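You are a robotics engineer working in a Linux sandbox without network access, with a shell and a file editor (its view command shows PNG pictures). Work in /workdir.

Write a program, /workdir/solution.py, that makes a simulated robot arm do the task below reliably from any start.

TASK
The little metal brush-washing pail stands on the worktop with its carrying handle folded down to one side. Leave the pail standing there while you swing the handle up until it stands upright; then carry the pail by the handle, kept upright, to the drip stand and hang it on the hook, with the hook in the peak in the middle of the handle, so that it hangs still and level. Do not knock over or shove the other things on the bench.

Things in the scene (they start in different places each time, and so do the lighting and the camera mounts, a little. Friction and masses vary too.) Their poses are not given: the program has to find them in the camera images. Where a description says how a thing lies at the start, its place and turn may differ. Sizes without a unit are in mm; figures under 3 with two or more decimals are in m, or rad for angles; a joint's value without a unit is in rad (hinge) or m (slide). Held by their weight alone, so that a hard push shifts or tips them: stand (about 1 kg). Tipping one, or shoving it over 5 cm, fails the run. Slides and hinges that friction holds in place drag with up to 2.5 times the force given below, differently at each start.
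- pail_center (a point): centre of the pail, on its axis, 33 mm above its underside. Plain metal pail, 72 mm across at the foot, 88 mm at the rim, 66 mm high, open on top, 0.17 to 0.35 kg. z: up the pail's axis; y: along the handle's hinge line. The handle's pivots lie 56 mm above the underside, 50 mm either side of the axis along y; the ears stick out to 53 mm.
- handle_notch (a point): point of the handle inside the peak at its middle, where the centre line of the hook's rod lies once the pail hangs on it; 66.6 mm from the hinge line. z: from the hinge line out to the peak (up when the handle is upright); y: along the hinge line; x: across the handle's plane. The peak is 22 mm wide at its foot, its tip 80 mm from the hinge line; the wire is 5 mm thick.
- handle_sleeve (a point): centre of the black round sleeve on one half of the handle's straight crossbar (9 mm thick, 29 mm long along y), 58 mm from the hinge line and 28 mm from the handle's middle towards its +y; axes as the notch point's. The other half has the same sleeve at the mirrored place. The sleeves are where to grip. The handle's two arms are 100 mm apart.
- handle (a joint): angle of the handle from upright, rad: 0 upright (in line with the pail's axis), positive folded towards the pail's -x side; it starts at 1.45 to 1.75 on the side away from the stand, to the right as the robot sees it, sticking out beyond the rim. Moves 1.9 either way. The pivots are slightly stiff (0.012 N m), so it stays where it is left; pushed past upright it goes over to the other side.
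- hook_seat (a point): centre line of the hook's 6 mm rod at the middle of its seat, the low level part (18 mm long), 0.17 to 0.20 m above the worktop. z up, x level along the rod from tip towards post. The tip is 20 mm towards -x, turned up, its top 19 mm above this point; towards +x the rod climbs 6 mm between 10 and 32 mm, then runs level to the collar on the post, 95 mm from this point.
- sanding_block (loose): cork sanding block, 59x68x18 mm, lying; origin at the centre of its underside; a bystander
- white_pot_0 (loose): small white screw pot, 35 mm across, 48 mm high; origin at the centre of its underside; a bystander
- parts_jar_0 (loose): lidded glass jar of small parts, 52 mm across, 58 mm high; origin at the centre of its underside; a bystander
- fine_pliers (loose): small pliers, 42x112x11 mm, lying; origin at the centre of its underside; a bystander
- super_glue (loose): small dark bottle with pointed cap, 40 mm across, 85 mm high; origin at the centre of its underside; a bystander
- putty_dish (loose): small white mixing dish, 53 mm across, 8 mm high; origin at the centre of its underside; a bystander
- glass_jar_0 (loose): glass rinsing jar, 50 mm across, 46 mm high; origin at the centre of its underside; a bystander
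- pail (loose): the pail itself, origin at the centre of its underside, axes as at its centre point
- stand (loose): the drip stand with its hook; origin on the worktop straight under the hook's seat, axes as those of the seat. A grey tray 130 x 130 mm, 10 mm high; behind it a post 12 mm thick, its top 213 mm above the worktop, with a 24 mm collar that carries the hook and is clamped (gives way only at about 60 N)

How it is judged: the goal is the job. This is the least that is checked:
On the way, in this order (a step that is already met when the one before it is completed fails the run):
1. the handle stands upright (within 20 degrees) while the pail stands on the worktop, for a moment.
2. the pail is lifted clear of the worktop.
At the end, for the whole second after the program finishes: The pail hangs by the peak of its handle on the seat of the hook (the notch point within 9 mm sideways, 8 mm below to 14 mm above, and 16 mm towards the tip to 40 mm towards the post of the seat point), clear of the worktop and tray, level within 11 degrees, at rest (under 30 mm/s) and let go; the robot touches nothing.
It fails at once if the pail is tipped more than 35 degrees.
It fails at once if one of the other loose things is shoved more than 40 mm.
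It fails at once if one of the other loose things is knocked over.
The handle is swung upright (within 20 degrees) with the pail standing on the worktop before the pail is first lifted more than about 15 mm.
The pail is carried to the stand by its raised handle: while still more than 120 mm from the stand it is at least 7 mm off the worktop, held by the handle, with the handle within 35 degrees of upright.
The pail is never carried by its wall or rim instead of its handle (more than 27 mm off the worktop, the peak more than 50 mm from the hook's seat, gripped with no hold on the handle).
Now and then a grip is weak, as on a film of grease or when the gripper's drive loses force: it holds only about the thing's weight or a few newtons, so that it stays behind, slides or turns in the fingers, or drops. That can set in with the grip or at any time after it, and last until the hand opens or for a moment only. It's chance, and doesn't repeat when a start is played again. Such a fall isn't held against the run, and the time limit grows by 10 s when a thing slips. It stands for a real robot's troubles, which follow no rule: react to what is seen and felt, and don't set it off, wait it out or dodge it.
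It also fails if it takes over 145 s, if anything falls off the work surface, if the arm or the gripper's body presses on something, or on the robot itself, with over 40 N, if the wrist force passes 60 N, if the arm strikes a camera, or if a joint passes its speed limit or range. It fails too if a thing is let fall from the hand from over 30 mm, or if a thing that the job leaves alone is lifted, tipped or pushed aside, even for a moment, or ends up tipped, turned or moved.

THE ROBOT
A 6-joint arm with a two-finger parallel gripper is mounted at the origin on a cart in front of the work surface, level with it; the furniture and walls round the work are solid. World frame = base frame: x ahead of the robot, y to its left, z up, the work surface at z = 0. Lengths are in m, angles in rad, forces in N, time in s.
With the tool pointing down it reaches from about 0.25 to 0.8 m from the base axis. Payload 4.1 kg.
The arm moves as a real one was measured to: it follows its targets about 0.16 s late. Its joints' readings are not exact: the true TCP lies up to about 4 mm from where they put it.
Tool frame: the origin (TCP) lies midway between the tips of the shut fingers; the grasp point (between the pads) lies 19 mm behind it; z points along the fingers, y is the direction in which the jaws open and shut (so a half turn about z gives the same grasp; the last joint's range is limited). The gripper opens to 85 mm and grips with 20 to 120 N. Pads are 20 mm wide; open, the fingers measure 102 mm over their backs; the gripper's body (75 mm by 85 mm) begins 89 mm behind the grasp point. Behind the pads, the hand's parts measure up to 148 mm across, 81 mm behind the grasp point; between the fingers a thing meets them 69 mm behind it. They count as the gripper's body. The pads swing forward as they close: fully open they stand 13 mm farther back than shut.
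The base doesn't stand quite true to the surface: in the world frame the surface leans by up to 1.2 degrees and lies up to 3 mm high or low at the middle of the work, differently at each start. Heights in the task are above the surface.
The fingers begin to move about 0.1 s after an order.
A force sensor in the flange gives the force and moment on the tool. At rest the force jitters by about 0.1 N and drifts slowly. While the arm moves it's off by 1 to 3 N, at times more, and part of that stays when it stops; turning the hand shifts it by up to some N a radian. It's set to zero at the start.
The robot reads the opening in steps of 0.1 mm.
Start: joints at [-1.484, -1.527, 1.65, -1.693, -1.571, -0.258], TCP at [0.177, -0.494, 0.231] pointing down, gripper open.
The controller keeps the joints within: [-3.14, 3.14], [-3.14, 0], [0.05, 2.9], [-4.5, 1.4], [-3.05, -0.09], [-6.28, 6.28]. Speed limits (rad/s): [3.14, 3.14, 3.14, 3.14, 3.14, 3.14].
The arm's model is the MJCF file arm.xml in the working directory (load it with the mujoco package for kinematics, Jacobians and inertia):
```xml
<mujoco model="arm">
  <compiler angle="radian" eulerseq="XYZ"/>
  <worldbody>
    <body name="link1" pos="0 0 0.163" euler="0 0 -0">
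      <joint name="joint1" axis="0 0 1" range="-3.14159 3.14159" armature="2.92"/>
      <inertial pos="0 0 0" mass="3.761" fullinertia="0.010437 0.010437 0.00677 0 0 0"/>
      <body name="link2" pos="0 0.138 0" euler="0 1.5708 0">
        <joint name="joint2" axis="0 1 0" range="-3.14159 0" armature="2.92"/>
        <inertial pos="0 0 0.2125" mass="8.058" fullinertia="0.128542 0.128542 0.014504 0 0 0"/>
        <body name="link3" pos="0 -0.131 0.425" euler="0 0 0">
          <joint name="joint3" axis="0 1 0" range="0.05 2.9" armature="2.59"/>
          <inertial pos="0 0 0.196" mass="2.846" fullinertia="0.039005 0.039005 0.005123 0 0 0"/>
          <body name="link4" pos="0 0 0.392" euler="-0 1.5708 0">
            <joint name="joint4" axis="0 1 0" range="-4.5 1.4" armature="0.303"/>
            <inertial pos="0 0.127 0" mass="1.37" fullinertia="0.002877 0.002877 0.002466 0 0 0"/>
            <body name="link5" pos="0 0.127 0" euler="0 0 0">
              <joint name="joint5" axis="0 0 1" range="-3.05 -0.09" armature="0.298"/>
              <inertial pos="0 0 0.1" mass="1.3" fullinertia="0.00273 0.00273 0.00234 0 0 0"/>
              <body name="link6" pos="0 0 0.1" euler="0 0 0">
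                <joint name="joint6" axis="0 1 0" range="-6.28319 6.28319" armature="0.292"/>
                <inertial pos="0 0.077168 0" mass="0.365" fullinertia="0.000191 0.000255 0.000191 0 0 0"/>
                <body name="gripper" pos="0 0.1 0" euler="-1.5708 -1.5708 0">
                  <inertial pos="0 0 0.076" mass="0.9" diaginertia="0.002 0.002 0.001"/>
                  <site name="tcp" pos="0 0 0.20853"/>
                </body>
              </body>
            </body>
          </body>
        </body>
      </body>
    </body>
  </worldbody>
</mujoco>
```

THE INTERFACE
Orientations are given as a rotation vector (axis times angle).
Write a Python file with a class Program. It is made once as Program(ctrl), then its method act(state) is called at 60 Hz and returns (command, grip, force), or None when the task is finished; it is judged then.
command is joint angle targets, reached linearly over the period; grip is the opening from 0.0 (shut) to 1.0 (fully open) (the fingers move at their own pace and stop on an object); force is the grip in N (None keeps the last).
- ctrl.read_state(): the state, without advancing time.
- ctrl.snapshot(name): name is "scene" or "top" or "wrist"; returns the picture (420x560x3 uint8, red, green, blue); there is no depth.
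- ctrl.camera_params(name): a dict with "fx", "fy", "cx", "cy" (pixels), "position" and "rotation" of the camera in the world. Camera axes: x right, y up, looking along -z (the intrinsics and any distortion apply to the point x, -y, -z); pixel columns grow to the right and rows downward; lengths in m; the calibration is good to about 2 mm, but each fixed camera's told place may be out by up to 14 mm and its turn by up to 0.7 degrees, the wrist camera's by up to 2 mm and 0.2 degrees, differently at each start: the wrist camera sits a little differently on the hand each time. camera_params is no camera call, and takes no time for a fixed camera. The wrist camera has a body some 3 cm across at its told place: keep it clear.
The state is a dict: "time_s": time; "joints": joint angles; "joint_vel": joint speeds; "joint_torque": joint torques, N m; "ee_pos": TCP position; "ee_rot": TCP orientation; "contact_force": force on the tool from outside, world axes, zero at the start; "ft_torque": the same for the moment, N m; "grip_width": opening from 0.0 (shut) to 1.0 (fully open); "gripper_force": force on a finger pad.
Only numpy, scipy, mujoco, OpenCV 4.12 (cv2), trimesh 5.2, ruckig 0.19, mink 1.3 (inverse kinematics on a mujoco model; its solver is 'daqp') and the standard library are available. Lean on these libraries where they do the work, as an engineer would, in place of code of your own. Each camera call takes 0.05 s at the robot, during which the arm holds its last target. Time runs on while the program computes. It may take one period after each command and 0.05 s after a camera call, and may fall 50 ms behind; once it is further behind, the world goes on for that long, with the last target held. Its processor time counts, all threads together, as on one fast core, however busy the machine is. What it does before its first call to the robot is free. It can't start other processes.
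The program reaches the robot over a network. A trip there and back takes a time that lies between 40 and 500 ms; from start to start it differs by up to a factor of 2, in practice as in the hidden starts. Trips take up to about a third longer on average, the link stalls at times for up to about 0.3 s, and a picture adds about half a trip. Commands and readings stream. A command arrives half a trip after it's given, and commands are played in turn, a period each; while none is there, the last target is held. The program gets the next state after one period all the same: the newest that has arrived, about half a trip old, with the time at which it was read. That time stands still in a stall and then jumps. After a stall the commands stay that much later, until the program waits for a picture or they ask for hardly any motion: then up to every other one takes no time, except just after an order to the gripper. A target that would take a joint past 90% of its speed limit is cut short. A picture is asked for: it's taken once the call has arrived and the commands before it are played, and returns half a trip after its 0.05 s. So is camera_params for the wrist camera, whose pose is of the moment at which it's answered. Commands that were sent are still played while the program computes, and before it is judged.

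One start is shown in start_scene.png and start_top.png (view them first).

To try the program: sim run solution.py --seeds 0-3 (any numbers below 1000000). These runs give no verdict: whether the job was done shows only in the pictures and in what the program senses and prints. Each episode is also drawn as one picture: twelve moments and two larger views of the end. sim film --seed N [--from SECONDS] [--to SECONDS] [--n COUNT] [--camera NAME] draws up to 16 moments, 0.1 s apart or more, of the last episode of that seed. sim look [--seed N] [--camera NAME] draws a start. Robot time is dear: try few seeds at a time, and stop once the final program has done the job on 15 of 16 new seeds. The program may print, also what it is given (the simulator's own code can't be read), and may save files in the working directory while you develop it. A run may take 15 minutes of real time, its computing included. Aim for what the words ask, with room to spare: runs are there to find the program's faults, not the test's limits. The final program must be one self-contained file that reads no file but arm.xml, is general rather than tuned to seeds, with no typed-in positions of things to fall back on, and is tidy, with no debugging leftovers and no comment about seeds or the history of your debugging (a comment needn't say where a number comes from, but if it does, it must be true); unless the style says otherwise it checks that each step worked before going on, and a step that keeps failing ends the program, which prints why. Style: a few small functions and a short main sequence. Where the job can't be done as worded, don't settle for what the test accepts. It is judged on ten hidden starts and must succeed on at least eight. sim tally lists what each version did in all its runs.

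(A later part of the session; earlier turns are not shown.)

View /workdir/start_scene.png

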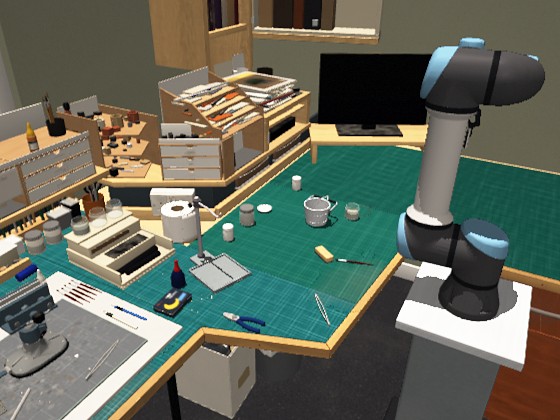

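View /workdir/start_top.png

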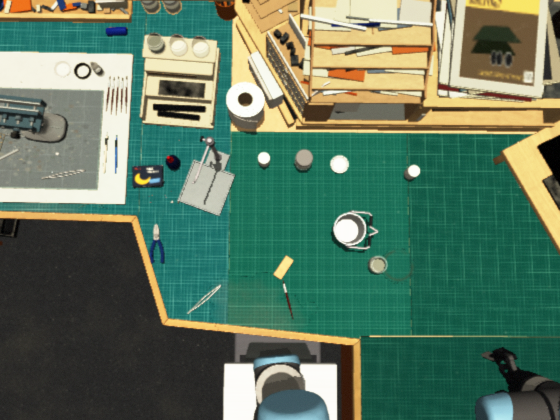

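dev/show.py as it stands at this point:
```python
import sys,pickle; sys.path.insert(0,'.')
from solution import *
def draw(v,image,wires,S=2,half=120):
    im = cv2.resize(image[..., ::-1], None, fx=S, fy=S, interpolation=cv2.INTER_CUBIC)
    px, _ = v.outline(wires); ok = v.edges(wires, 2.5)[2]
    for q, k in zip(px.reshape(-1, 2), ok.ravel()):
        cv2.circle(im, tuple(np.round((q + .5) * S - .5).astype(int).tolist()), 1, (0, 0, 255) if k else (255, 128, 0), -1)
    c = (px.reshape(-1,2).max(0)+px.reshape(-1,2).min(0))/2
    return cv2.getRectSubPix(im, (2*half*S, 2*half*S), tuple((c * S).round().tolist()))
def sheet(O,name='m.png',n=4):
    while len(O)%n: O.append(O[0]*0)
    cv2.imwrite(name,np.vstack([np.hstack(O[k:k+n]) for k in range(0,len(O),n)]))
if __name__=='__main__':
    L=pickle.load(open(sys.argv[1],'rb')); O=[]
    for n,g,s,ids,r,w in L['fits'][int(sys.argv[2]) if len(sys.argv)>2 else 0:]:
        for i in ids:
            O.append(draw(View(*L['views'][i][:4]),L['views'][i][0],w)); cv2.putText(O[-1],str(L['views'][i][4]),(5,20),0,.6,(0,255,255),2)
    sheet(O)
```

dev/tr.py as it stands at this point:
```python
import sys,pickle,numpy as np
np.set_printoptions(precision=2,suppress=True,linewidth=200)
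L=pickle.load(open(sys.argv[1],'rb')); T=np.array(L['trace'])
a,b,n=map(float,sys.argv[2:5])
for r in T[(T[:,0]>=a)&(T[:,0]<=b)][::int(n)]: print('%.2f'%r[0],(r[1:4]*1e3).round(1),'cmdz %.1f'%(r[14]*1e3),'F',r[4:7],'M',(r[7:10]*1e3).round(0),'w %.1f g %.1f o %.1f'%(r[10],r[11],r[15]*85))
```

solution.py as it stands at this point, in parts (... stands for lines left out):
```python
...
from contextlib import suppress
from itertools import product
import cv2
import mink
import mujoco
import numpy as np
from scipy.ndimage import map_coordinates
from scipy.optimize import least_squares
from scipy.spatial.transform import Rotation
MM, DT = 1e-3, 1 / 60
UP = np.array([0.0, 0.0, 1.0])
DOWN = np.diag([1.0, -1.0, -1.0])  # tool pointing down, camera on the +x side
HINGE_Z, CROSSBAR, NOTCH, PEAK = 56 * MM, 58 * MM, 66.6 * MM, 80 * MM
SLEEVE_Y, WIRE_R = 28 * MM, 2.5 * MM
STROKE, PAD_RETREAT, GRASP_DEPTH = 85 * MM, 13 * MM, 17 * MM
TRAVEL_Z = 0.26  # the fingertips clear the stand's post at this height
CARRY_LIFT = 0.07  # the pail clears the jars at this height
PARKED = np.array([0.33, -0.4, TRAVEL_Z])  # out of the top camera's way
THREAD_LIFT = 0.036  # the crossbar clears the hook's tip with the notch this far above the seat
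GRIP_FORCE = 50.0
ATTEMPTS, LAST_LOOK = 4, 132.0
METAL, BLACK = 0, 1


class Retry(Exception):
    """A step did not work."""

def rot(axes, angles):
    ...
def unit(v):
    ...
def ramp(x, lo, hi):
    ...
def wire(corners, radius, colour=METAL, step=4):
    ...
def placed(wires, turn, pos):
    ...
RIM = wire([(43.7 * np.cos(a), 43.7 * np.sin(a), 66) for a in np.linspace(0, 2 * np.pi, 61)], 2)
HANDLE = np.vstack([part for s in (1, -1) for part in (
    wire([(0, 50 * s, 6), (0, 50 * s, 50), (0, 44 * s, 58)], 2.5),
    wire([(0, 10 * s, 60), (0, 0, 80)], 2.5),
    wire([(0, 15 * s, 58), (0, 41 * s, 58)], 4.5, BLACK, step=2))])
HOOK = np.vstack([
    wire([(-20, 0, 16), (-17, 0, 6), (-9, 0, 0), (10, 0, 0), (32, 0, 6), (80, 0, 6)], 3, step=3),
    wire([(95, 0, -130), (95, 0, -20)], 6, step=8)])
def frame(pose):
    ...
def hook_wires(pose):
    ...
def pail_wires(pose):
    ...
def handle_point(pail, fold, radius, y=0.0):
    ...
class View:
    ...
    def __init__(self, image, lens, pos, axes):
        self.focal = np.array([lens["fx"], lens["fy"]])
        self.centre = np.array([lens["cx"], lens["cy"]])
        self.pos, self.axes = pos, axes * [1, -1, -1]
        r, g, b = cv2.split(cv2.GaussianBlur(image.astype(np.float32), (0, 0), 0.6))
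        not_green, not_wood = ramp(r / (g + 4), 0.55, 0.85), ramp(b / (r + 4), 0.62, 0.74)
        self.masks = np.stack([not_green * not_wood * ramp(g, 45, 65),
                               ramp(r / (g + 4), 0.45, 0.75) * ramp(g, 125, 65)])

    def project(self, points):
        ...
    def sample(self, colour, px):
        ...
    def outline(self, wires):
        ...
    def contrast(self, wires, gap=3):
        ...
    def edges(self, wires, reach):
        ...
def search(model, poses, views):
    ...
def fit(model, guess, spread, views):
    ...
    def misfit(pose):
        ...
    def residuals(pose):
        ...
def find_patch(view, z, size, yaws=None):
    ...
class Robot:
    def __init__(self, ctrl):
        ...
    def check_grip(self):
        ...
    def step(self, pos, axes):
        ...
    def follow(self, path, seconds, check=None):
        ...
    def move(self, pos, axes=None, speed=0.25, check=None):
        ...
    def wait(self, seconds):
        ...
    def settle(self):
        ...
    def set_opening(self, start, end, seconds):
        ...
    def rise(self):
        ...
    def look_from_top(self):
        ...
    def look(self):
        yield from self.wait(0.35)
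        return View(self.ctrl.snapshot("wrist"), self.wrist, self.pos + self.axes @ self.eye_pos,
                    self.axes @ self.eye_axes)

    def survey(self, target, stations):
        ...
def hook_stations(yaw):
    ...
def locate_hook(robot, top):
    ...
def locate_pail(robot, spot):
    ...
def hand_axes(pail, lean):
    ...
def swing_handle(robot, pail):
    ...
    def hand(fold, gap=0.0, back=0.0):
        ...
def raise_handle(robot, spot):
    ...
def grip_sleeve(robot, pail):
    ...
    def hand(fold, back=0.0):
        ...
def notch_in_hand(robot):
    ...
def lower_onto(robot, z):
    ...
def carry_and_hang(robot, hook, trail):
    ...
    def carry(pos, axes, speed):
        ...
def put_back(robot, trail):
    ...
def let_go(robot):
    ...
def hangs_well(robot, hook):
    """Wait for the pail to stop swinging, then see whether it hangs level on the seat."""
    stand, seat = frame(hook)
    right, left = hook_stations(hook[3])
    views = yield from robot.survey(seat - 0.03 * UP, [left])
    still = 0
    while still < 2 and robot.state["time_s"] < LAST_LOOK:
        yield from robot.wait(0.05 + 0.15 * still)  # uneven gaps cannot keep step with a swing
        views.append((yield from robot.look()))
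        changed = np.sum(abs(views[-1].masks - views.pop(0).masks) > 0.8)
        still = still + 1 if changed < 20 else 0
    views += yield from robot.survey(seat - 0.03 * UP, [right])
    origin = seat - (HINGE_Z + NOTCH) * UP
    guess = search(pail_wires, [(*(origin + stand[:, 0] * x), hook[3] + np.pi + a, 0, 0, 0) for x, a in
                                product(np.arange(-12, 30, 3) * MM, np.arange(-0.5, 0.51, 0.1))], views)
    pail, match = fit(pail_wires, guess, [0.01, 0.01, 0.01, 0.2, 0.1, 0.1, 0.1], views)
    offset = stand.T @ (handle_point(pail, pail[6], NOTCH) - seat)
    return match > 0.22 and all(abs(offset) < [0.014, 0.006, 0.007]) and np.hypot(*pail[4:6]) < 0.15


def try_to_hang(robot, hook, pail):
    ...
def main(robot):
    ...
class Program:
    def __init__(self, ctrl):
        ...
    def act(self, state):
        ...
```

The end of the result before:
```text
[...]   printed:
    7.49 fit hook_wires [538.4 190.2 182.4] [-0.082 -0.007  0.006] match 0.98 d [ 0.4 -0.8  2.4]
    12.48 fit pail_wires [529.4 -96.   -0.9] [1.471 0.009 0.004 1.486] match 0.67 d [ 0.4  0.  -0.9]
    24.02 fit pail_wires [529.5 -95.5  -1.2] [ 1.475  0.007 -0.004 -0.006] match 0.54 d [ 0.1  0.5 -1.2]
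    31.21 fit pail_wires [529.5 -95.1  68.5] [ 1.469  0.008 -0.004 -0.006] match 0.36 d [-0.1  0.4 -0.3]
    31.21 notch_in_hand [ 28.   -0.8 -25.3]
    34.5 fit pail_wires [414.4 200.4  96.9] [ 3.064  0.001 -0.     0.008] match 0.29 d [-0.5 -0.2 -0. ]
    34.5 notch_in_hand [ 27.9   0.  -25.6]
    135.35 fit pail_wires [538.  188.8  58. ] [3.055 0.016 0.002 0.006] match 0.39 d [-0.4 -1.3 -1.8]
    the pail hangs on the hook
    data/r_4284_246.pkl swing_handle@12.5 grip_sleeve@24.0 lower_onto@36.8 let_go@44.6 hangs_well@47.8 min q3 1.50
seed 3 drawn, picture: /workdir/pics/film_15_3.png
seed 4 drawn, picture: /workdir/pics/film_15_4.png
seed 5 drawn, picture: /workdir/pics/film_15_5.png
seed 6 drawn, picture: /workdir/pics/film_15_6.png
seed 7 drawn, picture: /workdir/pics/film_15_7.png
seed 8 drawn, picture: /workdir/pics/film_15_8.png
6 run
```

```bash
cd /workdir; ls -la data; cat > dev/t6.py <<'E'
import sys,pickle; sys.path.insert(0,'.')
from solution import *
np.set_printoptions(precision=2,suppress=True,linewidth=200)
O=[]
for f in ['r_4594_258','r_4201_-55','r_4284_246']:
    L=pickle.load(open(f'data/{f}.pkl','rb')); W=L['views'][9:-1]
    V=[View(*w[:4]) for w in W]
    print(f,[int(np.sum(abs(a.masks-b.masks)>0.8)) for a,b in zip(V,V[1:])][:40])
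    p=L['fits'][-1][4][0]
    print(np.array([(fit(pail_wires,p,[.003,.003,.001,.1,.03,.03,.03],[v])[0]-p)[:2]*1e3 for v in V[:8]+V[-4:]]).T)
    O.append(np.hstack([W[5][0][...,::-1],np.clip(abs(W[5][0].astype(int)-W[6][0])*4,0,255).astype('u1'),cv2.cvtColor((abs(V[5].masks-V[6].masks).max(0)*255).astype('u1'),8)]))
cv2.imwrite('m.png',np.vstack(O))
E
python dev/t6.py
```

View /workdir/m.png

```text
total 373868
drwxr-xr-x 2 agent agent     4096 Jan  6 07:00 .
drwxr-xr-x 5 agent agent     4096 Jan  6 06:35 ..
-rw-r--r-- 1 agent agent  5650018 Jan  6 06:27 p_4269_-79.pkl
-rw-r--r-- 1 agent agent  5650018 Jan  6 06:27 p_4494_153.pkl
-rw-r--r-- 1 agent agent  5650018 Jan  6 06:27 p_4626_253.pkl
-rw-r--r-- 1 agent agent 10454105 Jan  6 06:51 r_4173_40.pkl
-rw-r--r-- 1 agent agent 61617420 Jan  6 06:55 r_4201_-55.pkl
-rw-r--r-- 1 agent agent 67108864 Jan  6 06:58 r_4247_52.pkl
-rw-r--r-- 1 agent agent 11869219 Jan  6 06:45 r_4269_-79.pkl
-rw-r--r-- 1 agent agent 60906450 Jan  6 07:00 r_4284_246.pkl
-rw-r--r-- 1 agent agent 67108864 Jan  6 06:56 r_4447_-22.pkl
-rw-r--r-- 1 agent agent 11883639 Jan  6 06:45 r_4494_153.pkl
-rw-r--r-- 1 agent agent 63044519 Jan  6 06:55 r_4594_258.pkl
-rw-r--r-- 1 agent agent 11869837 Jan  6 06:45 r_4626_253.pkl
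r_4594_258 [181, 37, 46, 35, 34, 40, 45, 43, 48, 45, 35, 45, 38, 32, 26, 36, 52, 48, 39, 43, 32, 47, 47, 45, 45, 43, 40, 42, 46, 48, 38, 39, 36, 46, 51, 42, 32, 36, 34, 39]
[[-0.94 -1.04 -1.04 -1.04 -1.03 -1.04 -1.05 -1.04 -1.04 -1.04 -1.04 -1.04]
 [ 0.55  0.8   0.79  0.8   0.8   0.79  0.78  0.8   0.79  0.8   0.79  0.79]]
r_4201_-55 [1944, 1966, 1879, 1915, 1836, 1814, 1959, 1926, 1848, 1877, 1900, 1830, 1914, 1874, 1928, 1937, 1909, 1928, 1895, 1876, 1908, 1877, 1862, 1925, 1815, 1898, 1892, 1906, 1956, 1990, 1896, 1883, 1851, 1857, 1904, 1869, 1820, 1848, 1839, 1880]
[[-0.92 -1.02 -1.03 -1.04 -1.02 -1.   -1.02 -1.02 -1.02 -1.03 -1.03 -1.02]
 [ 1.15  1.37  1.37  1.37  1.35  1.36  1.35  1.36  1.36  1.34  1.36  1.36]]
r_4284_246 [248, 124, 111, 114, 105, 107, 113, 96, 113, 125, 108, 102, 113, 116, 99, 90, 87, 90, 115, 131, 132, 109, 118, 102, 85, 107, 109, 103, 85, 102, 99, 110, 115, 108, 116, 107, 96, 89, 99, 105]
[[-0.46 -0.63 -0.64 -0.64 -0.64 -0.62 -0.64 -0.64 -0.64 -0.64 -0.64 -0.62]
 [-0.02  0.24  0.22  0.23  0.23  0.25  0.24  0.24  0.23  0.24  0.23  0.24]]
```

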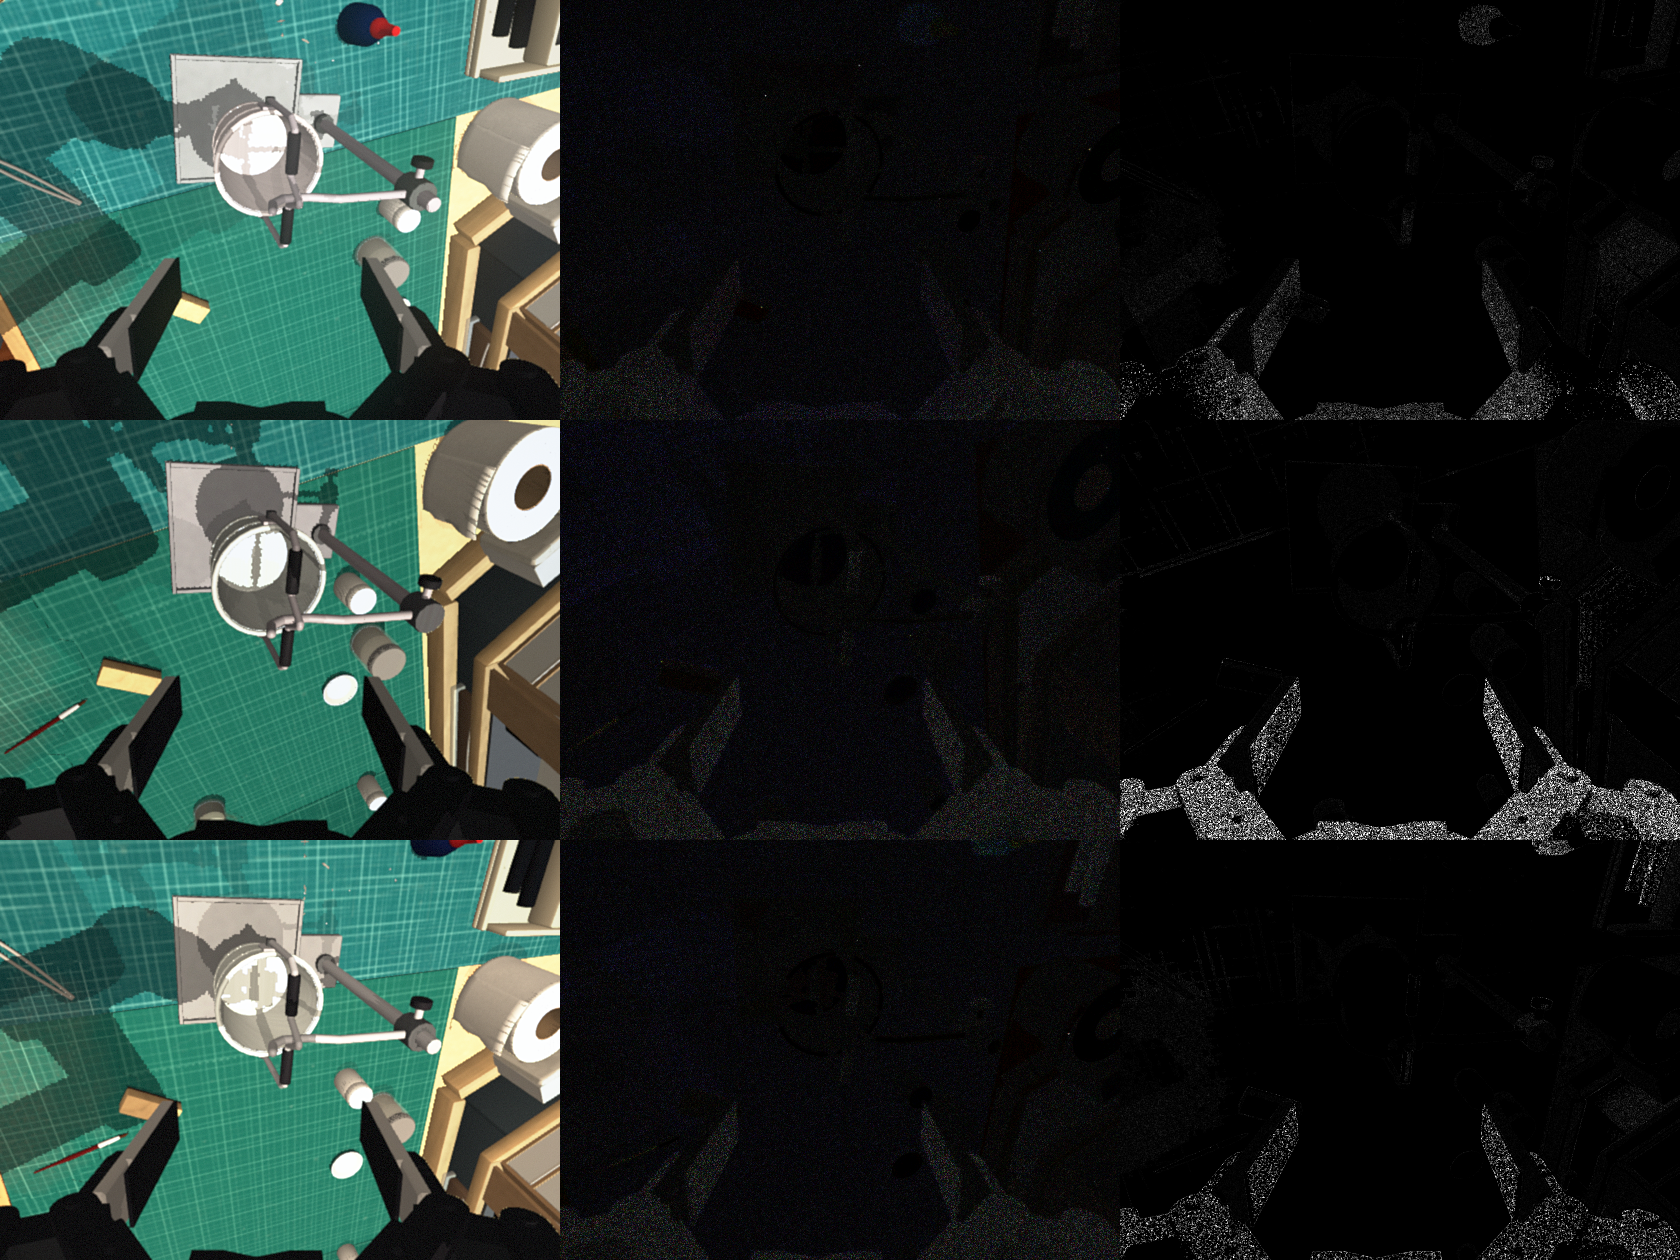

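```bash
cd /workdir; python - <<'E'
s=open('solution.py').read()
s=s.replace("abs(views[-1].masks - views.pop(0).masks) > 0.8","abs(views[-1].masks - views.pop(0).masks)[METAL] > 0.8")
s=s.replace("ramp(r / (g + 4), 0.45, 0.75)","ramp((r + 5) / (g + 5), 0.5, 0.8)")
s=s.replace("yield from self.wait(0.35)","yield from self.wait(0.45)")
s=s.replace("LAST_LOOK = 4, 132.0","LAST_LOOK = 4, 130.0")
open('solution.py','w').write(s)
E
python - <<'E'
import sys,pickle; sys.path.insert(0,'.')
from solution import *
for f in ['r_4594_258','r_4201_-55','r_4284_246']:
    L=pickle.load(open(f'data/{f}.pkl','rb')); V=[View(*w[:4]) for w in L['views'][9:20]]
    print(f,[int(np.sum(abs(a.masks-b.masks)[METAL]>0.8)) for a,b in zip(V,V[1:])])
E
rm data/r_4247_52.pkl data/r_4447_-22.pkl
cat > dev/inject.py <<'E'

_act2=Program.act
_I={'t0':None,'done':False}
def act2(s,st):
    c=_act2(s,st)
    if c is None or _I['done']: return c
    R=_R[0]
    marks=[m for m in LOG['marks'] if m[1]==AFTER]
    if len(marks)>NTH:
        k=(len(LOG['trace'])-marks[NTH][2])/60-DELAY
        if k>=0:
            if _I['t0'] is None: _I['t0']=k; print(_t(),'INJECT',R.pos)
            if k>DUR or R.opening>0.05: _I['done']=True
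            else: return c[0],OPEN/85,c[2]
    return c
Program.act=act2
E
mk(){ (cat solution.py dev/wrap.py; echo "AFTER,NTH,DELAY,DUR,OPEN=$2"; cat dev/inject.py) > $1; }
mk inj_a.py "'notch_in_hand',0,1.5,0.5,11"
mk inj_b.py "'notch_in_hand',0,1.0,0.7,8.75"
mk inj_c.py "'lower_onto',0,0.3,0.6,11"
mk inj_d.py "'notch_in_hand',1,0.5,0.5,11"
sim run inj_a.py --seeds 9; sim run inj_b.py --seeds 10; sim run inj_c.py --seeds 11; sim run inj_d.py --seeds 12
```

```text
r_4594_258 [151, 0, 0, 0, 0, 0, 0, 0, 0, 0]
r_4201_-55 [120, 0, 0, 0, 0, 0, 0, 0, 0, 0]
r_4284_246 [132, 0, 0, 0, 0, 0, 0, 0, 0, 0]
seed 9: ran (82.42 s, 4.57 s of it while the program computed)
  peaks (forces smoothed over 0.04 s; joint_speed as a share of its limit): {'wrist_N': 6.47, 'joint_speed': 0.63}
  printed:
    8.0 fit hook_wires [521.7 266.6 179.6] [ 0.306 -0.005  0.009] match 0.80 d [-2.3 -3.4 -0.4]
    13.73 fit pail_wires [ 615.9 -170.1   -1.1] [1.406 0.006 0.015 1.474] match 0.66 d [-0.1 -2.1 -1.1]
    25.39 fit pail_wires [ 615.4 -169.    -1.7] [1.398 0.011 0.004 0.012] match 0.47 d [-0.4 -1.9 -1.7]
    32.6 fit pail_wires [ 614.7 -168.7   68.2] [1.397 0.012 0.004 0.01 ] match 0.34 d [-0.8  0.2 -0.1]
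    32.6 notch_in_hand [ 27.3   0.6 -25.5]
    34.38 INJECT [ 0.5364 -0.0559  0.1656]
    35.53 carry_and_hang RETRY the sleeve is not between the fingers
    starting again: the sleeve is not between the fingers
    35.57 put_back RETRY the sleeve is not between the fingers
    43.04 fit pail_wires [508.3 110.9   1.7] [ 2.491 -0.006 -0.001 -0.192] match 0.05 d [0.8 0.7 1.7]
    43.04 locate_pail RETRY no standing pail can be made out
    43.04 raise_handle RETRY no standing pail can be made out
    looking again: no standing pail can be made out
    51.45 fit pail_wires [526.6 -27.6  -0.9] [ 2.162  0.013 -0.001  0.013] match 0.45 d [ 0.6 -0.6 -0.9]
    58.32 fit pail_wires [526.1 -26.9  68.8] [ 2.162  0.014 -0.001  0.024] match 0.33 d [-0.5  0.7 -0.3]
    58.32 notch_in_hand [ 28.    0.8 -25.3]
    61.58 fit pail_wires [401.3 228.9  94.2] [-2.832  0.001  0.     0.022] match 0.33 d [-0.7 -0.  -0.2]
    61.58 notch_in_hand [ 28.3   0.8 -25.3]
    80.09 fit pail_wires [521.7 265.8  55.6] [3.444 0.016 0.01  0.03 ] match 0.34 d [-0.  -0.8 -1.4]
    the pail hangs on the hook
    data/r_4419_296.pkl swing_handle@13.7 grip_sleeve@25.4 put_back@35.5 let_go@35.6 grip_sleeve@51.5 lower_onto@63.9 let_go@71.1 hangs_well@74.3 min q3 1.14
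seed 9 drawn, picture: /workdir/pics/film_16_9.png
1 run
seed 10: ran (84.52 s, 6.51 s of it while the program computed)
  peaks (forces smoothed over 0.04 s; joint_speed as a share of its limit): {'wrist_N': 7.04, 'joint_speed': 0.7}
  printed:
    7.63 fit hook_wires [538.4 162.7 200.1] [ 0.253 -0.     0.012] match 0.93 d [ 3.4 -0.3  0.1]
    13.47 fit pail_wires [ 585.6 -133.6   -1.1] [1.075 0.014 0.001 1.59 ] match 0.67 d [-0.4 -1.6 -1.1]
    26.01 fit pail_wires [ 585.8 -133.5   -1.6] [ 1.075  0.01  -0.002 -0.015] match 0.50 d [ 0.2  0.1 -1.6]
    33.69 fit pail_wires [ 586.  -133.4   67.3] [ 1.067  0.011 -0.001 -0.024] match 0.35 d [ 0.2  0.1 -1.1]
    33.69 notch_in_hand [ 28.2  -1.8 -24.4]
    34.97 INJECT [ 0.5527 -0.1054  0.1657]
    36.32 carry_and_hang RETRY the sleeve is not between the fingers
    starting again: the sleeve is not between the fingers
    36.33 put_back RETRY the sleeve is not between the fingers
    43.58 fit pail_wires [467.  -39.5   2.5] [ 1.758 -0.006  0.     0.32 ] match 0.14 d [ 2.  -1.8  2.5]
    43.58 locate_pail RETRY no standing pail can be made out
    43.58 raise_handle RETRY no standing pail can be made out
    looking again: no standing pail can be made out
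    52.27 fit pail_wires [485.3 -63.7   1. ] [ 1.775  0.004 -0.007 -0.182] match 0.56 d [-1.7 -0.7  1. ]
    59.96 fit pail_wires [484.2 -64.   69.5] [ 1.763  0.004 -0.007 -0.027] match 0.38 d [-1.1 -0.3 -1.5]
    59.96 notch_in_hand [ 27.   -1.7 -24.1]
    63.42 fit pail_wires [419.4 132.  115.4] [-2.898  0.     0.    -0.025] match 0.36 d [ 0.2 -0.9 -1.2]
    63.42 notch_in_hand [ 27.1  -1.7 -24.4]
    82.18 fit pail_wires [536.5 163.9  75.5] [ 3.391 -0.004 -0.029 -0.031] match 0.40 d [-1.8  1.1 -2. ]
    the pail hangs on the hook
    data/r_4527_0.pkl swing_handle@13.5 grip_sleeve@26.0 put_back@36.3 let_go@36.3 grip_sleeve@52.3 lower_onto@65.7 let_go@73.2 hangs_well@76.3 min q3 1.32
seed 10 drawn, picture: /workdir/pics/film_17_10.png
1 run
seed 11: ran (49.43 s, 2.84 s of it while the program computed)
  peaks (forces smoothed over 0.04 s; joint_speed as a share of its limit): {'wrist_N': 4.0, 'joint_speed': 0.71}
  printed:
    6.81 fit hook_wires [579.8 105.2 183.4] [-0.251 -0.009 -0.006] match 0.83 d [ 1.8  0.2 -1.6]
    11.84 fit pail_wires [ 570.2 -133.4   -3.8] [ 0.791 -0.01   0.002  1.737] match 0.66 d [-0.8 -1.4 -3.8]
    24.06 fit pail_wires [ 572.2 -130.8   -4. ] [ 0.776 -0.007 -0.002  0.06 ] match 0.49 d [-1.  -0.4 -4. ]
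    31.23 fit pail_wires [ 571.4 -128.9   64.8] [ 0.766 -0.007 -0.002  0.024] match 0.44 d [-0.8  1.9 -1.2]
    31.23 notch_in_hand [ 26.    0.9 -24.4]
    34.88 fit pail_wires [457.3 137.1  96.3] [ 2.878 -0.    -0.     0.019] match 0.40 d [-1.  -1.7 -0.9]
    34.88 notch_in_hand [ 26.1   0.8 -24.7]
    37.23 INJECT [0.5726 0.0801 0.1947]
    38.3 lower_onto RETRY the sleeve is not between the fingers
    38.3 carry_and_hang RETRY the sleeve is not between the fingers
    starting again: the sleeve is not between the fingers
    38.33 put_back RETRY the sleeve is not between the fingers
    47.42 fit pail_wires [582.2 103.3  59. ] [2.891 0.01  0.023 0.018] match 0.41 d [ 2.4 -1.9 -1.7]
    the pail hangs on the hook
    data/r_4049_273.pkl swing_handle@11.8 grip_sleeve@24.1 lower_onto@36.9 put_back@38.3 let_go@38.3 hangs_well@41.4 min q3 1.35
seed 11 drawn, picture: /workdir/pics/film_18_11.png
1 run
seed 12: ran (74.33 s, 5.05 s of it while the program computed)
  peaks (forces smoothed over 0.04 s; joint_speed as a share of its limit): {'wrist_N': 3.09, 'joint_speed': 0.88}
  printed:
    7.42 fit hook_wires [558.9 159.1 194. ] [-0.259 -0.007 -0.011] match 0.85 d [-3.1 -0.9 -1. ]
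    12.41 fit pail_wires [586.2 -20.4   0.6] [1.221 0.002 0.007 1.721] match 0.64 d [0.2 0.6 0.6]
    24.0 fit pail_wires [586.7 -20.2   0.1] [ 1.221 -0.011  0.004 -0.002] match 0.52 d [0.5 0.2 0.1]
    30.52 fit pail_wires [586.9 -20.7  70.2] [ 1.216 -0.01   0.004 -0.012] match 0.40 d [ 0.2 -0.5  0.1]
    30.52 notch_in_hand [ 28.5  -0.4 -25.7]
    33.83 fit pail_wires [438.5 191.  106.2] [ 2.878  0.001 -0.    -0.011] match 0.39 d [0.5 0.2 0.3]
    33.83 notch_in_hand [ 28.5  -0.3 -25.9]
    34.5 INJECT [0.4309 0.1637 0.2029]
    35.6 carry_and_hang RETRY the sleeve is not between the fingers
    starting again: the sleeve is not between the fingers
    35.62 put_back RETRY the sleeve is not between the fingers
    42.38 fit pail_wires [447.5 123.5   4.7] [0.826 0.011 0.    1.935] match 0.08 d [-1.3 -4.1  4.7]
    42.38 locate_pail RETRY no standing pail can be made out
    42.38 raise_handle RETRY no standing pail can be made out
    looking again: no standing pail can be made out
    51.03 fit pail_wires [355.6  94.    7.5] [1.264 0.001 0.003 1.935] match 0.33 d [-2.4 13.   7.5]
    63.07 fit pail_wires [346.2  81.1  -6.3] [ 1.479 -0.002 -0.001  1.012] match 0.15 d [ 2.6  5.1 -6.3]
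    63.07 locate_pail RETRY no standing pail can be made out
    63.07 raise_handle RETRY no standing pail can be made out
    looking again: no standing pail can be made out
    71.15 fit pail_wires [356.9  82.1  -4.3] [ 1.332  0.004 -0.003  0.93 ] match 0.18 d [-1.1  1.1 -4.3]
    71.15 locate_pail RETRY no standing pail can be made out
    71.15 raise_handle RETRY no standing pail can be made out
    looking again: no standing pail can be made out
    giving up: the pail is not on the hook after 4 attempts
    data/r_4007_268.pkl swing_handle@12.4 grip_sleeve@24.0 put_back@35.6 let_go@35.6 swing_handle@51.0 min q3 1.38
seed 12 drawn, picture: /workdir/pics/film_19_12.png
1 run
```

```bash
cd /workdir; sim film --seed 12 --from 35.0 --to 36.5 --n 16 --camera wrist; sim film --seed 10 --from 35.4 --to 37.2 --n 16 --camera wrist; python dev/show.py data/r_4007_268.pkl 5; python dev/tr.py data/r_4527_0.pkl 35.3 36.8 3
```

View /workdir/m.png

```text
picture: /workdir/pics/part_2_12.png
picture: /workdir/pics/part_3_10.png
35.30 [ 560.6 -118.8  165.4] cmdz 165.7 F [-0.83 -1.63 -3.04] M [28. 43. 67.] w 4.9 g 49.6 o 0.0
35.35 [ 559.9 -117.7  165.4] cmdz 165.7 F [-0.1  -0.98 -2.81] M [ 5. 40. 19.] w 4.9 g 49.6 o 0.0
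35.38 [ 559.3 -116.7  165.4] cmdz 165.7 F [ 0.1  -0.75 -3.3 ] M [10. 46. 33.] w 4.9 g 49.6 o 0.0
35.46 [ 557.6 -113.8  165.4] cmdz 165.7 F [ 0.68 -2.91 -3.38] M [ 9. 38. 73.] w 4.9 g 49.6 o 0.0
35.51 [ 556.2 -111.4  165.4] cmdz 165.7 F [ 1.24 -1.06 -3.06] M [-18.  77.  64.] w 4.9 g 49.6 o 0.0
35.54 [ 555.1 -109.5  165.4] cmdz 165.7 F [-0.37 -0.99 -3.03] M [-4. 28. 44.] w 4.9 g 49.6 o 0.0
35.60 [ 552.8 -105.7  165.4] cmdz 165.7 F [ 1.12 -2.01 -2.77] M [-36. -66.  64.] w 8.5 g 3.9 o 0.0
35.66 [ 550.2 -101.3  165.4] cmdz 165.7 F [-0.04 -1.69 -3.87] M [ -33. -182.   64.] w 8.8 g 1.5 o 0.0
35.71 [547.6 -96.9 165.5] cmdz 165.7 F [ 0.68 -2.5  -2.05] M [ -17. -116.   86.] w 8.8 g 1.4 o 0.0
35.75 [545.2 -93.  165.5] cmdz 165.7 F [-0.52 -2.19 -3.53] M [-32. -53.  37.] w 8.8 g 1.3 o 0.0
35.79 [542.7 -88.7 165.5] cmdz 165.7 F [ 1.25 -2.48 -1.44] M [ 7. -2. 49.] w 8.8 g 0.0 o 0.0
35.85 [538.9 -82.2 165.7] cmdz 165.7 F [ 0.31 -3.97 -2.01] M [ 10. -23.  80.] w 8.8 g 0.0 o 0.0
35.90 [535.3 -76.2 165.7] cmdz 165.7 F [ 0.45 -3.13 -0.23] M [  0. -11.  61.] w 8.8 g 0.0 o 0.0
35.93 [532.8 -71.9 165.7] cmdz 165.7 F [ 1.33 -4.15 -0.1 ] M [ 13. -12.  66.] w 8.8 g 0.0 o 0.0
36.01 [526.7 -61.8 165.8] cmdz 165.7 F [ 1.06 -2.6  -0.45] M [46. -4. 80.] w 8.8 g 0.0 o 0.0
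36.06 [522.5 -54.7 165.8] cmdz 165.7 F [ 1.58 -2.71  0.13] M [36. -3. 44.] w 8.8 g 0.0 o 0.0
36.10 [518.8 -48.5 165.8] cmdz 165.7 F [ 2.52 -1.98  1.29] M [32. 11. 71.] w 8.8 g 0.0 o 0.0
36.15 [514.2 -40.9 165.8] cmdz 165.7 F [ 1.09 -3.33  1.94] M [25. -0. 39.] w 8.8 g 0.0 o 0.0
36.21 [508.8 -31.8 165.8] cmdz 165.7 F [ 0.19 -1.61  0.48] M [34. -6. 50.] w 8.8 g 0.0 o 0.0
36.25 [504.8 -25.1 165.8] cmdz 165.7 F [-0.79 -2.18  0.38] M [60.  3. 60.] w 8.8 g 0.0 o 0.0
36.28 [501.6 -19.8 165.8] cmdz 165.7 F [ 0.36 -0.83  0.24] M [45. 18. 69.] w 7.3 g 0.0 o 0.0
36.35 [495.2  -9.  165.8] cmdz 165.7 F [ 2.27 -2.65 -1.05] M [61. 20. 57.] w 0.3 g 0.0 o 6.9
36.40 [490.3  -0.9 165.8] cmdz 165.7 F [ 2.83 -2.2  -1.55] M [73. 22. 49.] w 0.0 g 0.0 o 7.3
36.46 [484.7   8.6 165.8] cmdz 165.7 F [ 3.46 -3.   -1.17] M [53. 40. 82.] w 0.0 g 0.0 o 7.6
36.50 [480.7  15.2 165.8] cmdz 165.7 F [ 0.31 -2.08 -1.61] M [70. 37. 35.] w 0.0 g 0.0 o 8.0
36.54 [476.8  21.7 165.8] cmdz 165.7 F [ 2.24 -2.22  0.56] M [37. 40. 63.] w 0.0 g 0.0 o 8.3
36.61 [470.6  31.9 165.8] cmdz 165.7 F [ 3.4  -2.74  0.35] M [54. 59. 42.] w 0.0 g 0.0 o 8.6
36.64 [467.6  36.9 165.8] cmdz 165.7 F [ 3.63 -4.2   0.31] M [74. 59. 48.] w 0.0 g 0.0 o 9.0
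36.70 [462.7  45.  165.8] cmdz 165.7 F [ 4.16 -2.35  0.73] M [43. 82. 85.] w 0.0 g 0.0 o 9.3
36.75 [458.8  51.5 165.8] cmdz 165.7 F [ 3.27 -3.51 -0.07] M [68. 89. 65.] w 0.0 g 0.0 o 9.7
36.79 [455.6  56.8 165.8] cmdz 165.7 F [ 2.64 -2.81 -0.65] M [51. 61. 44.] w 0.0 g 0.0 o 10.0
```

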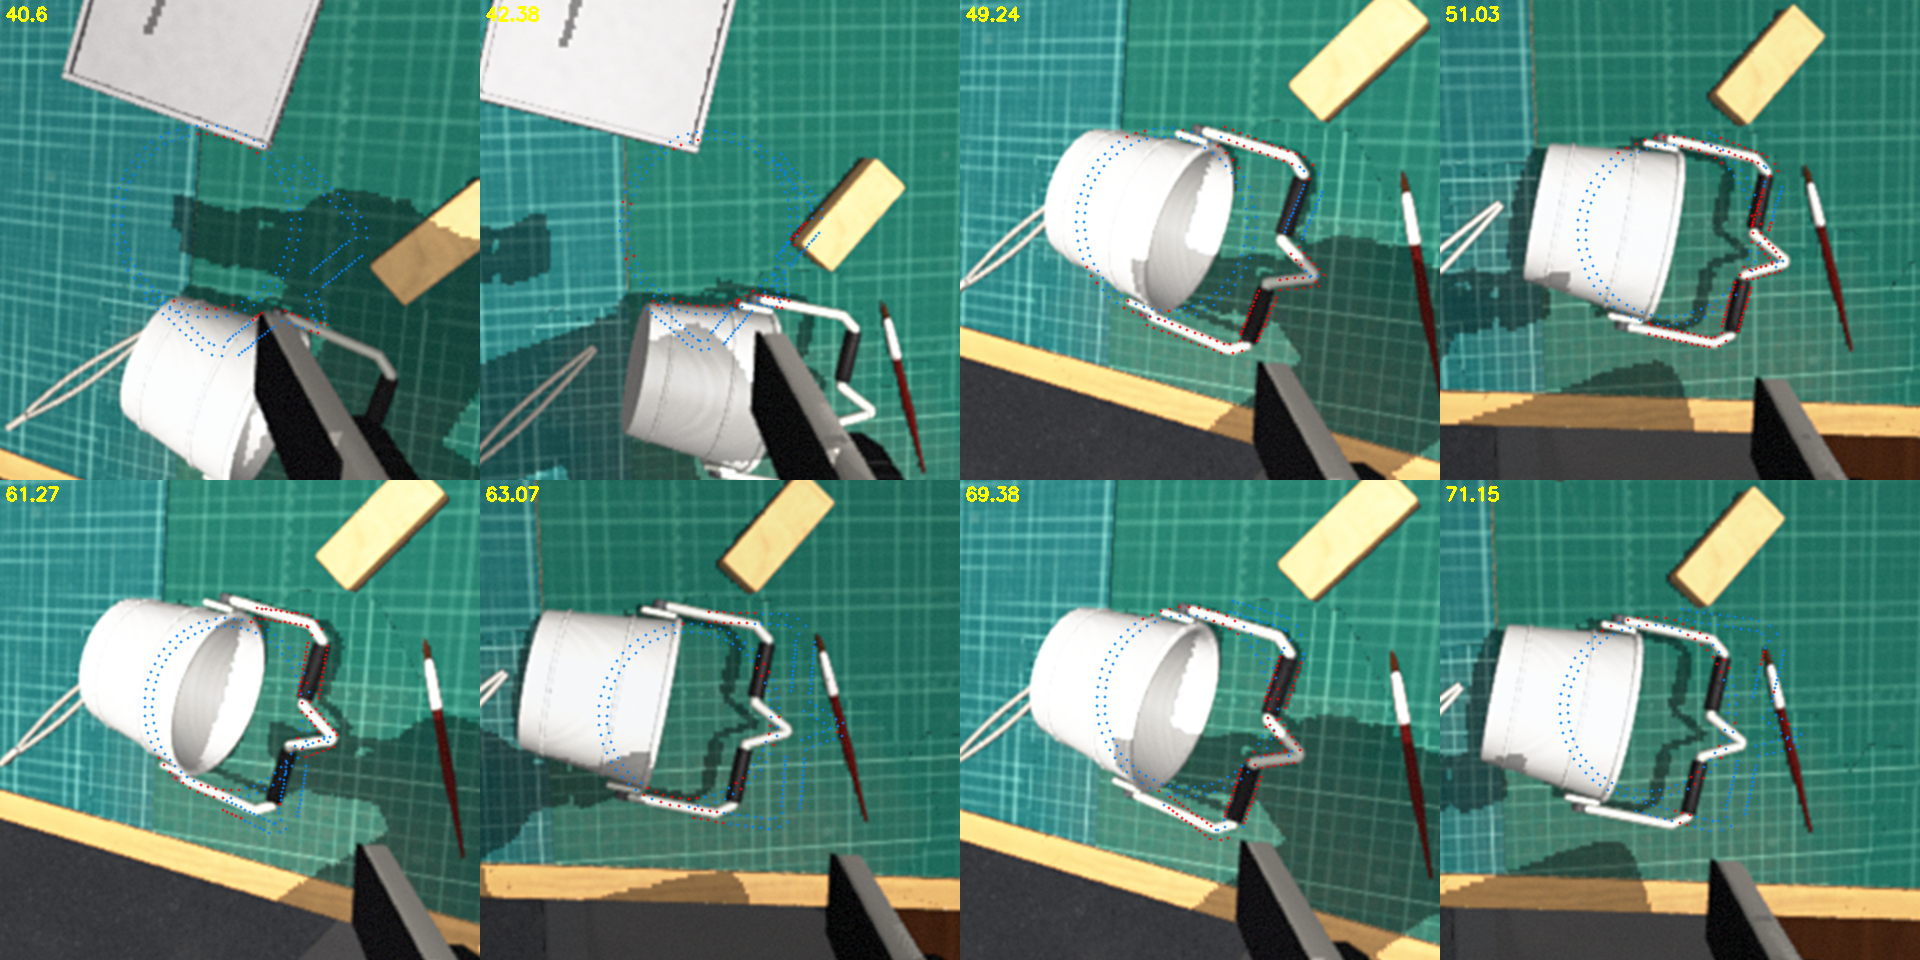

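View /workdir/pics/part_2_12.png

View /workdir/pics/part_3_10.png

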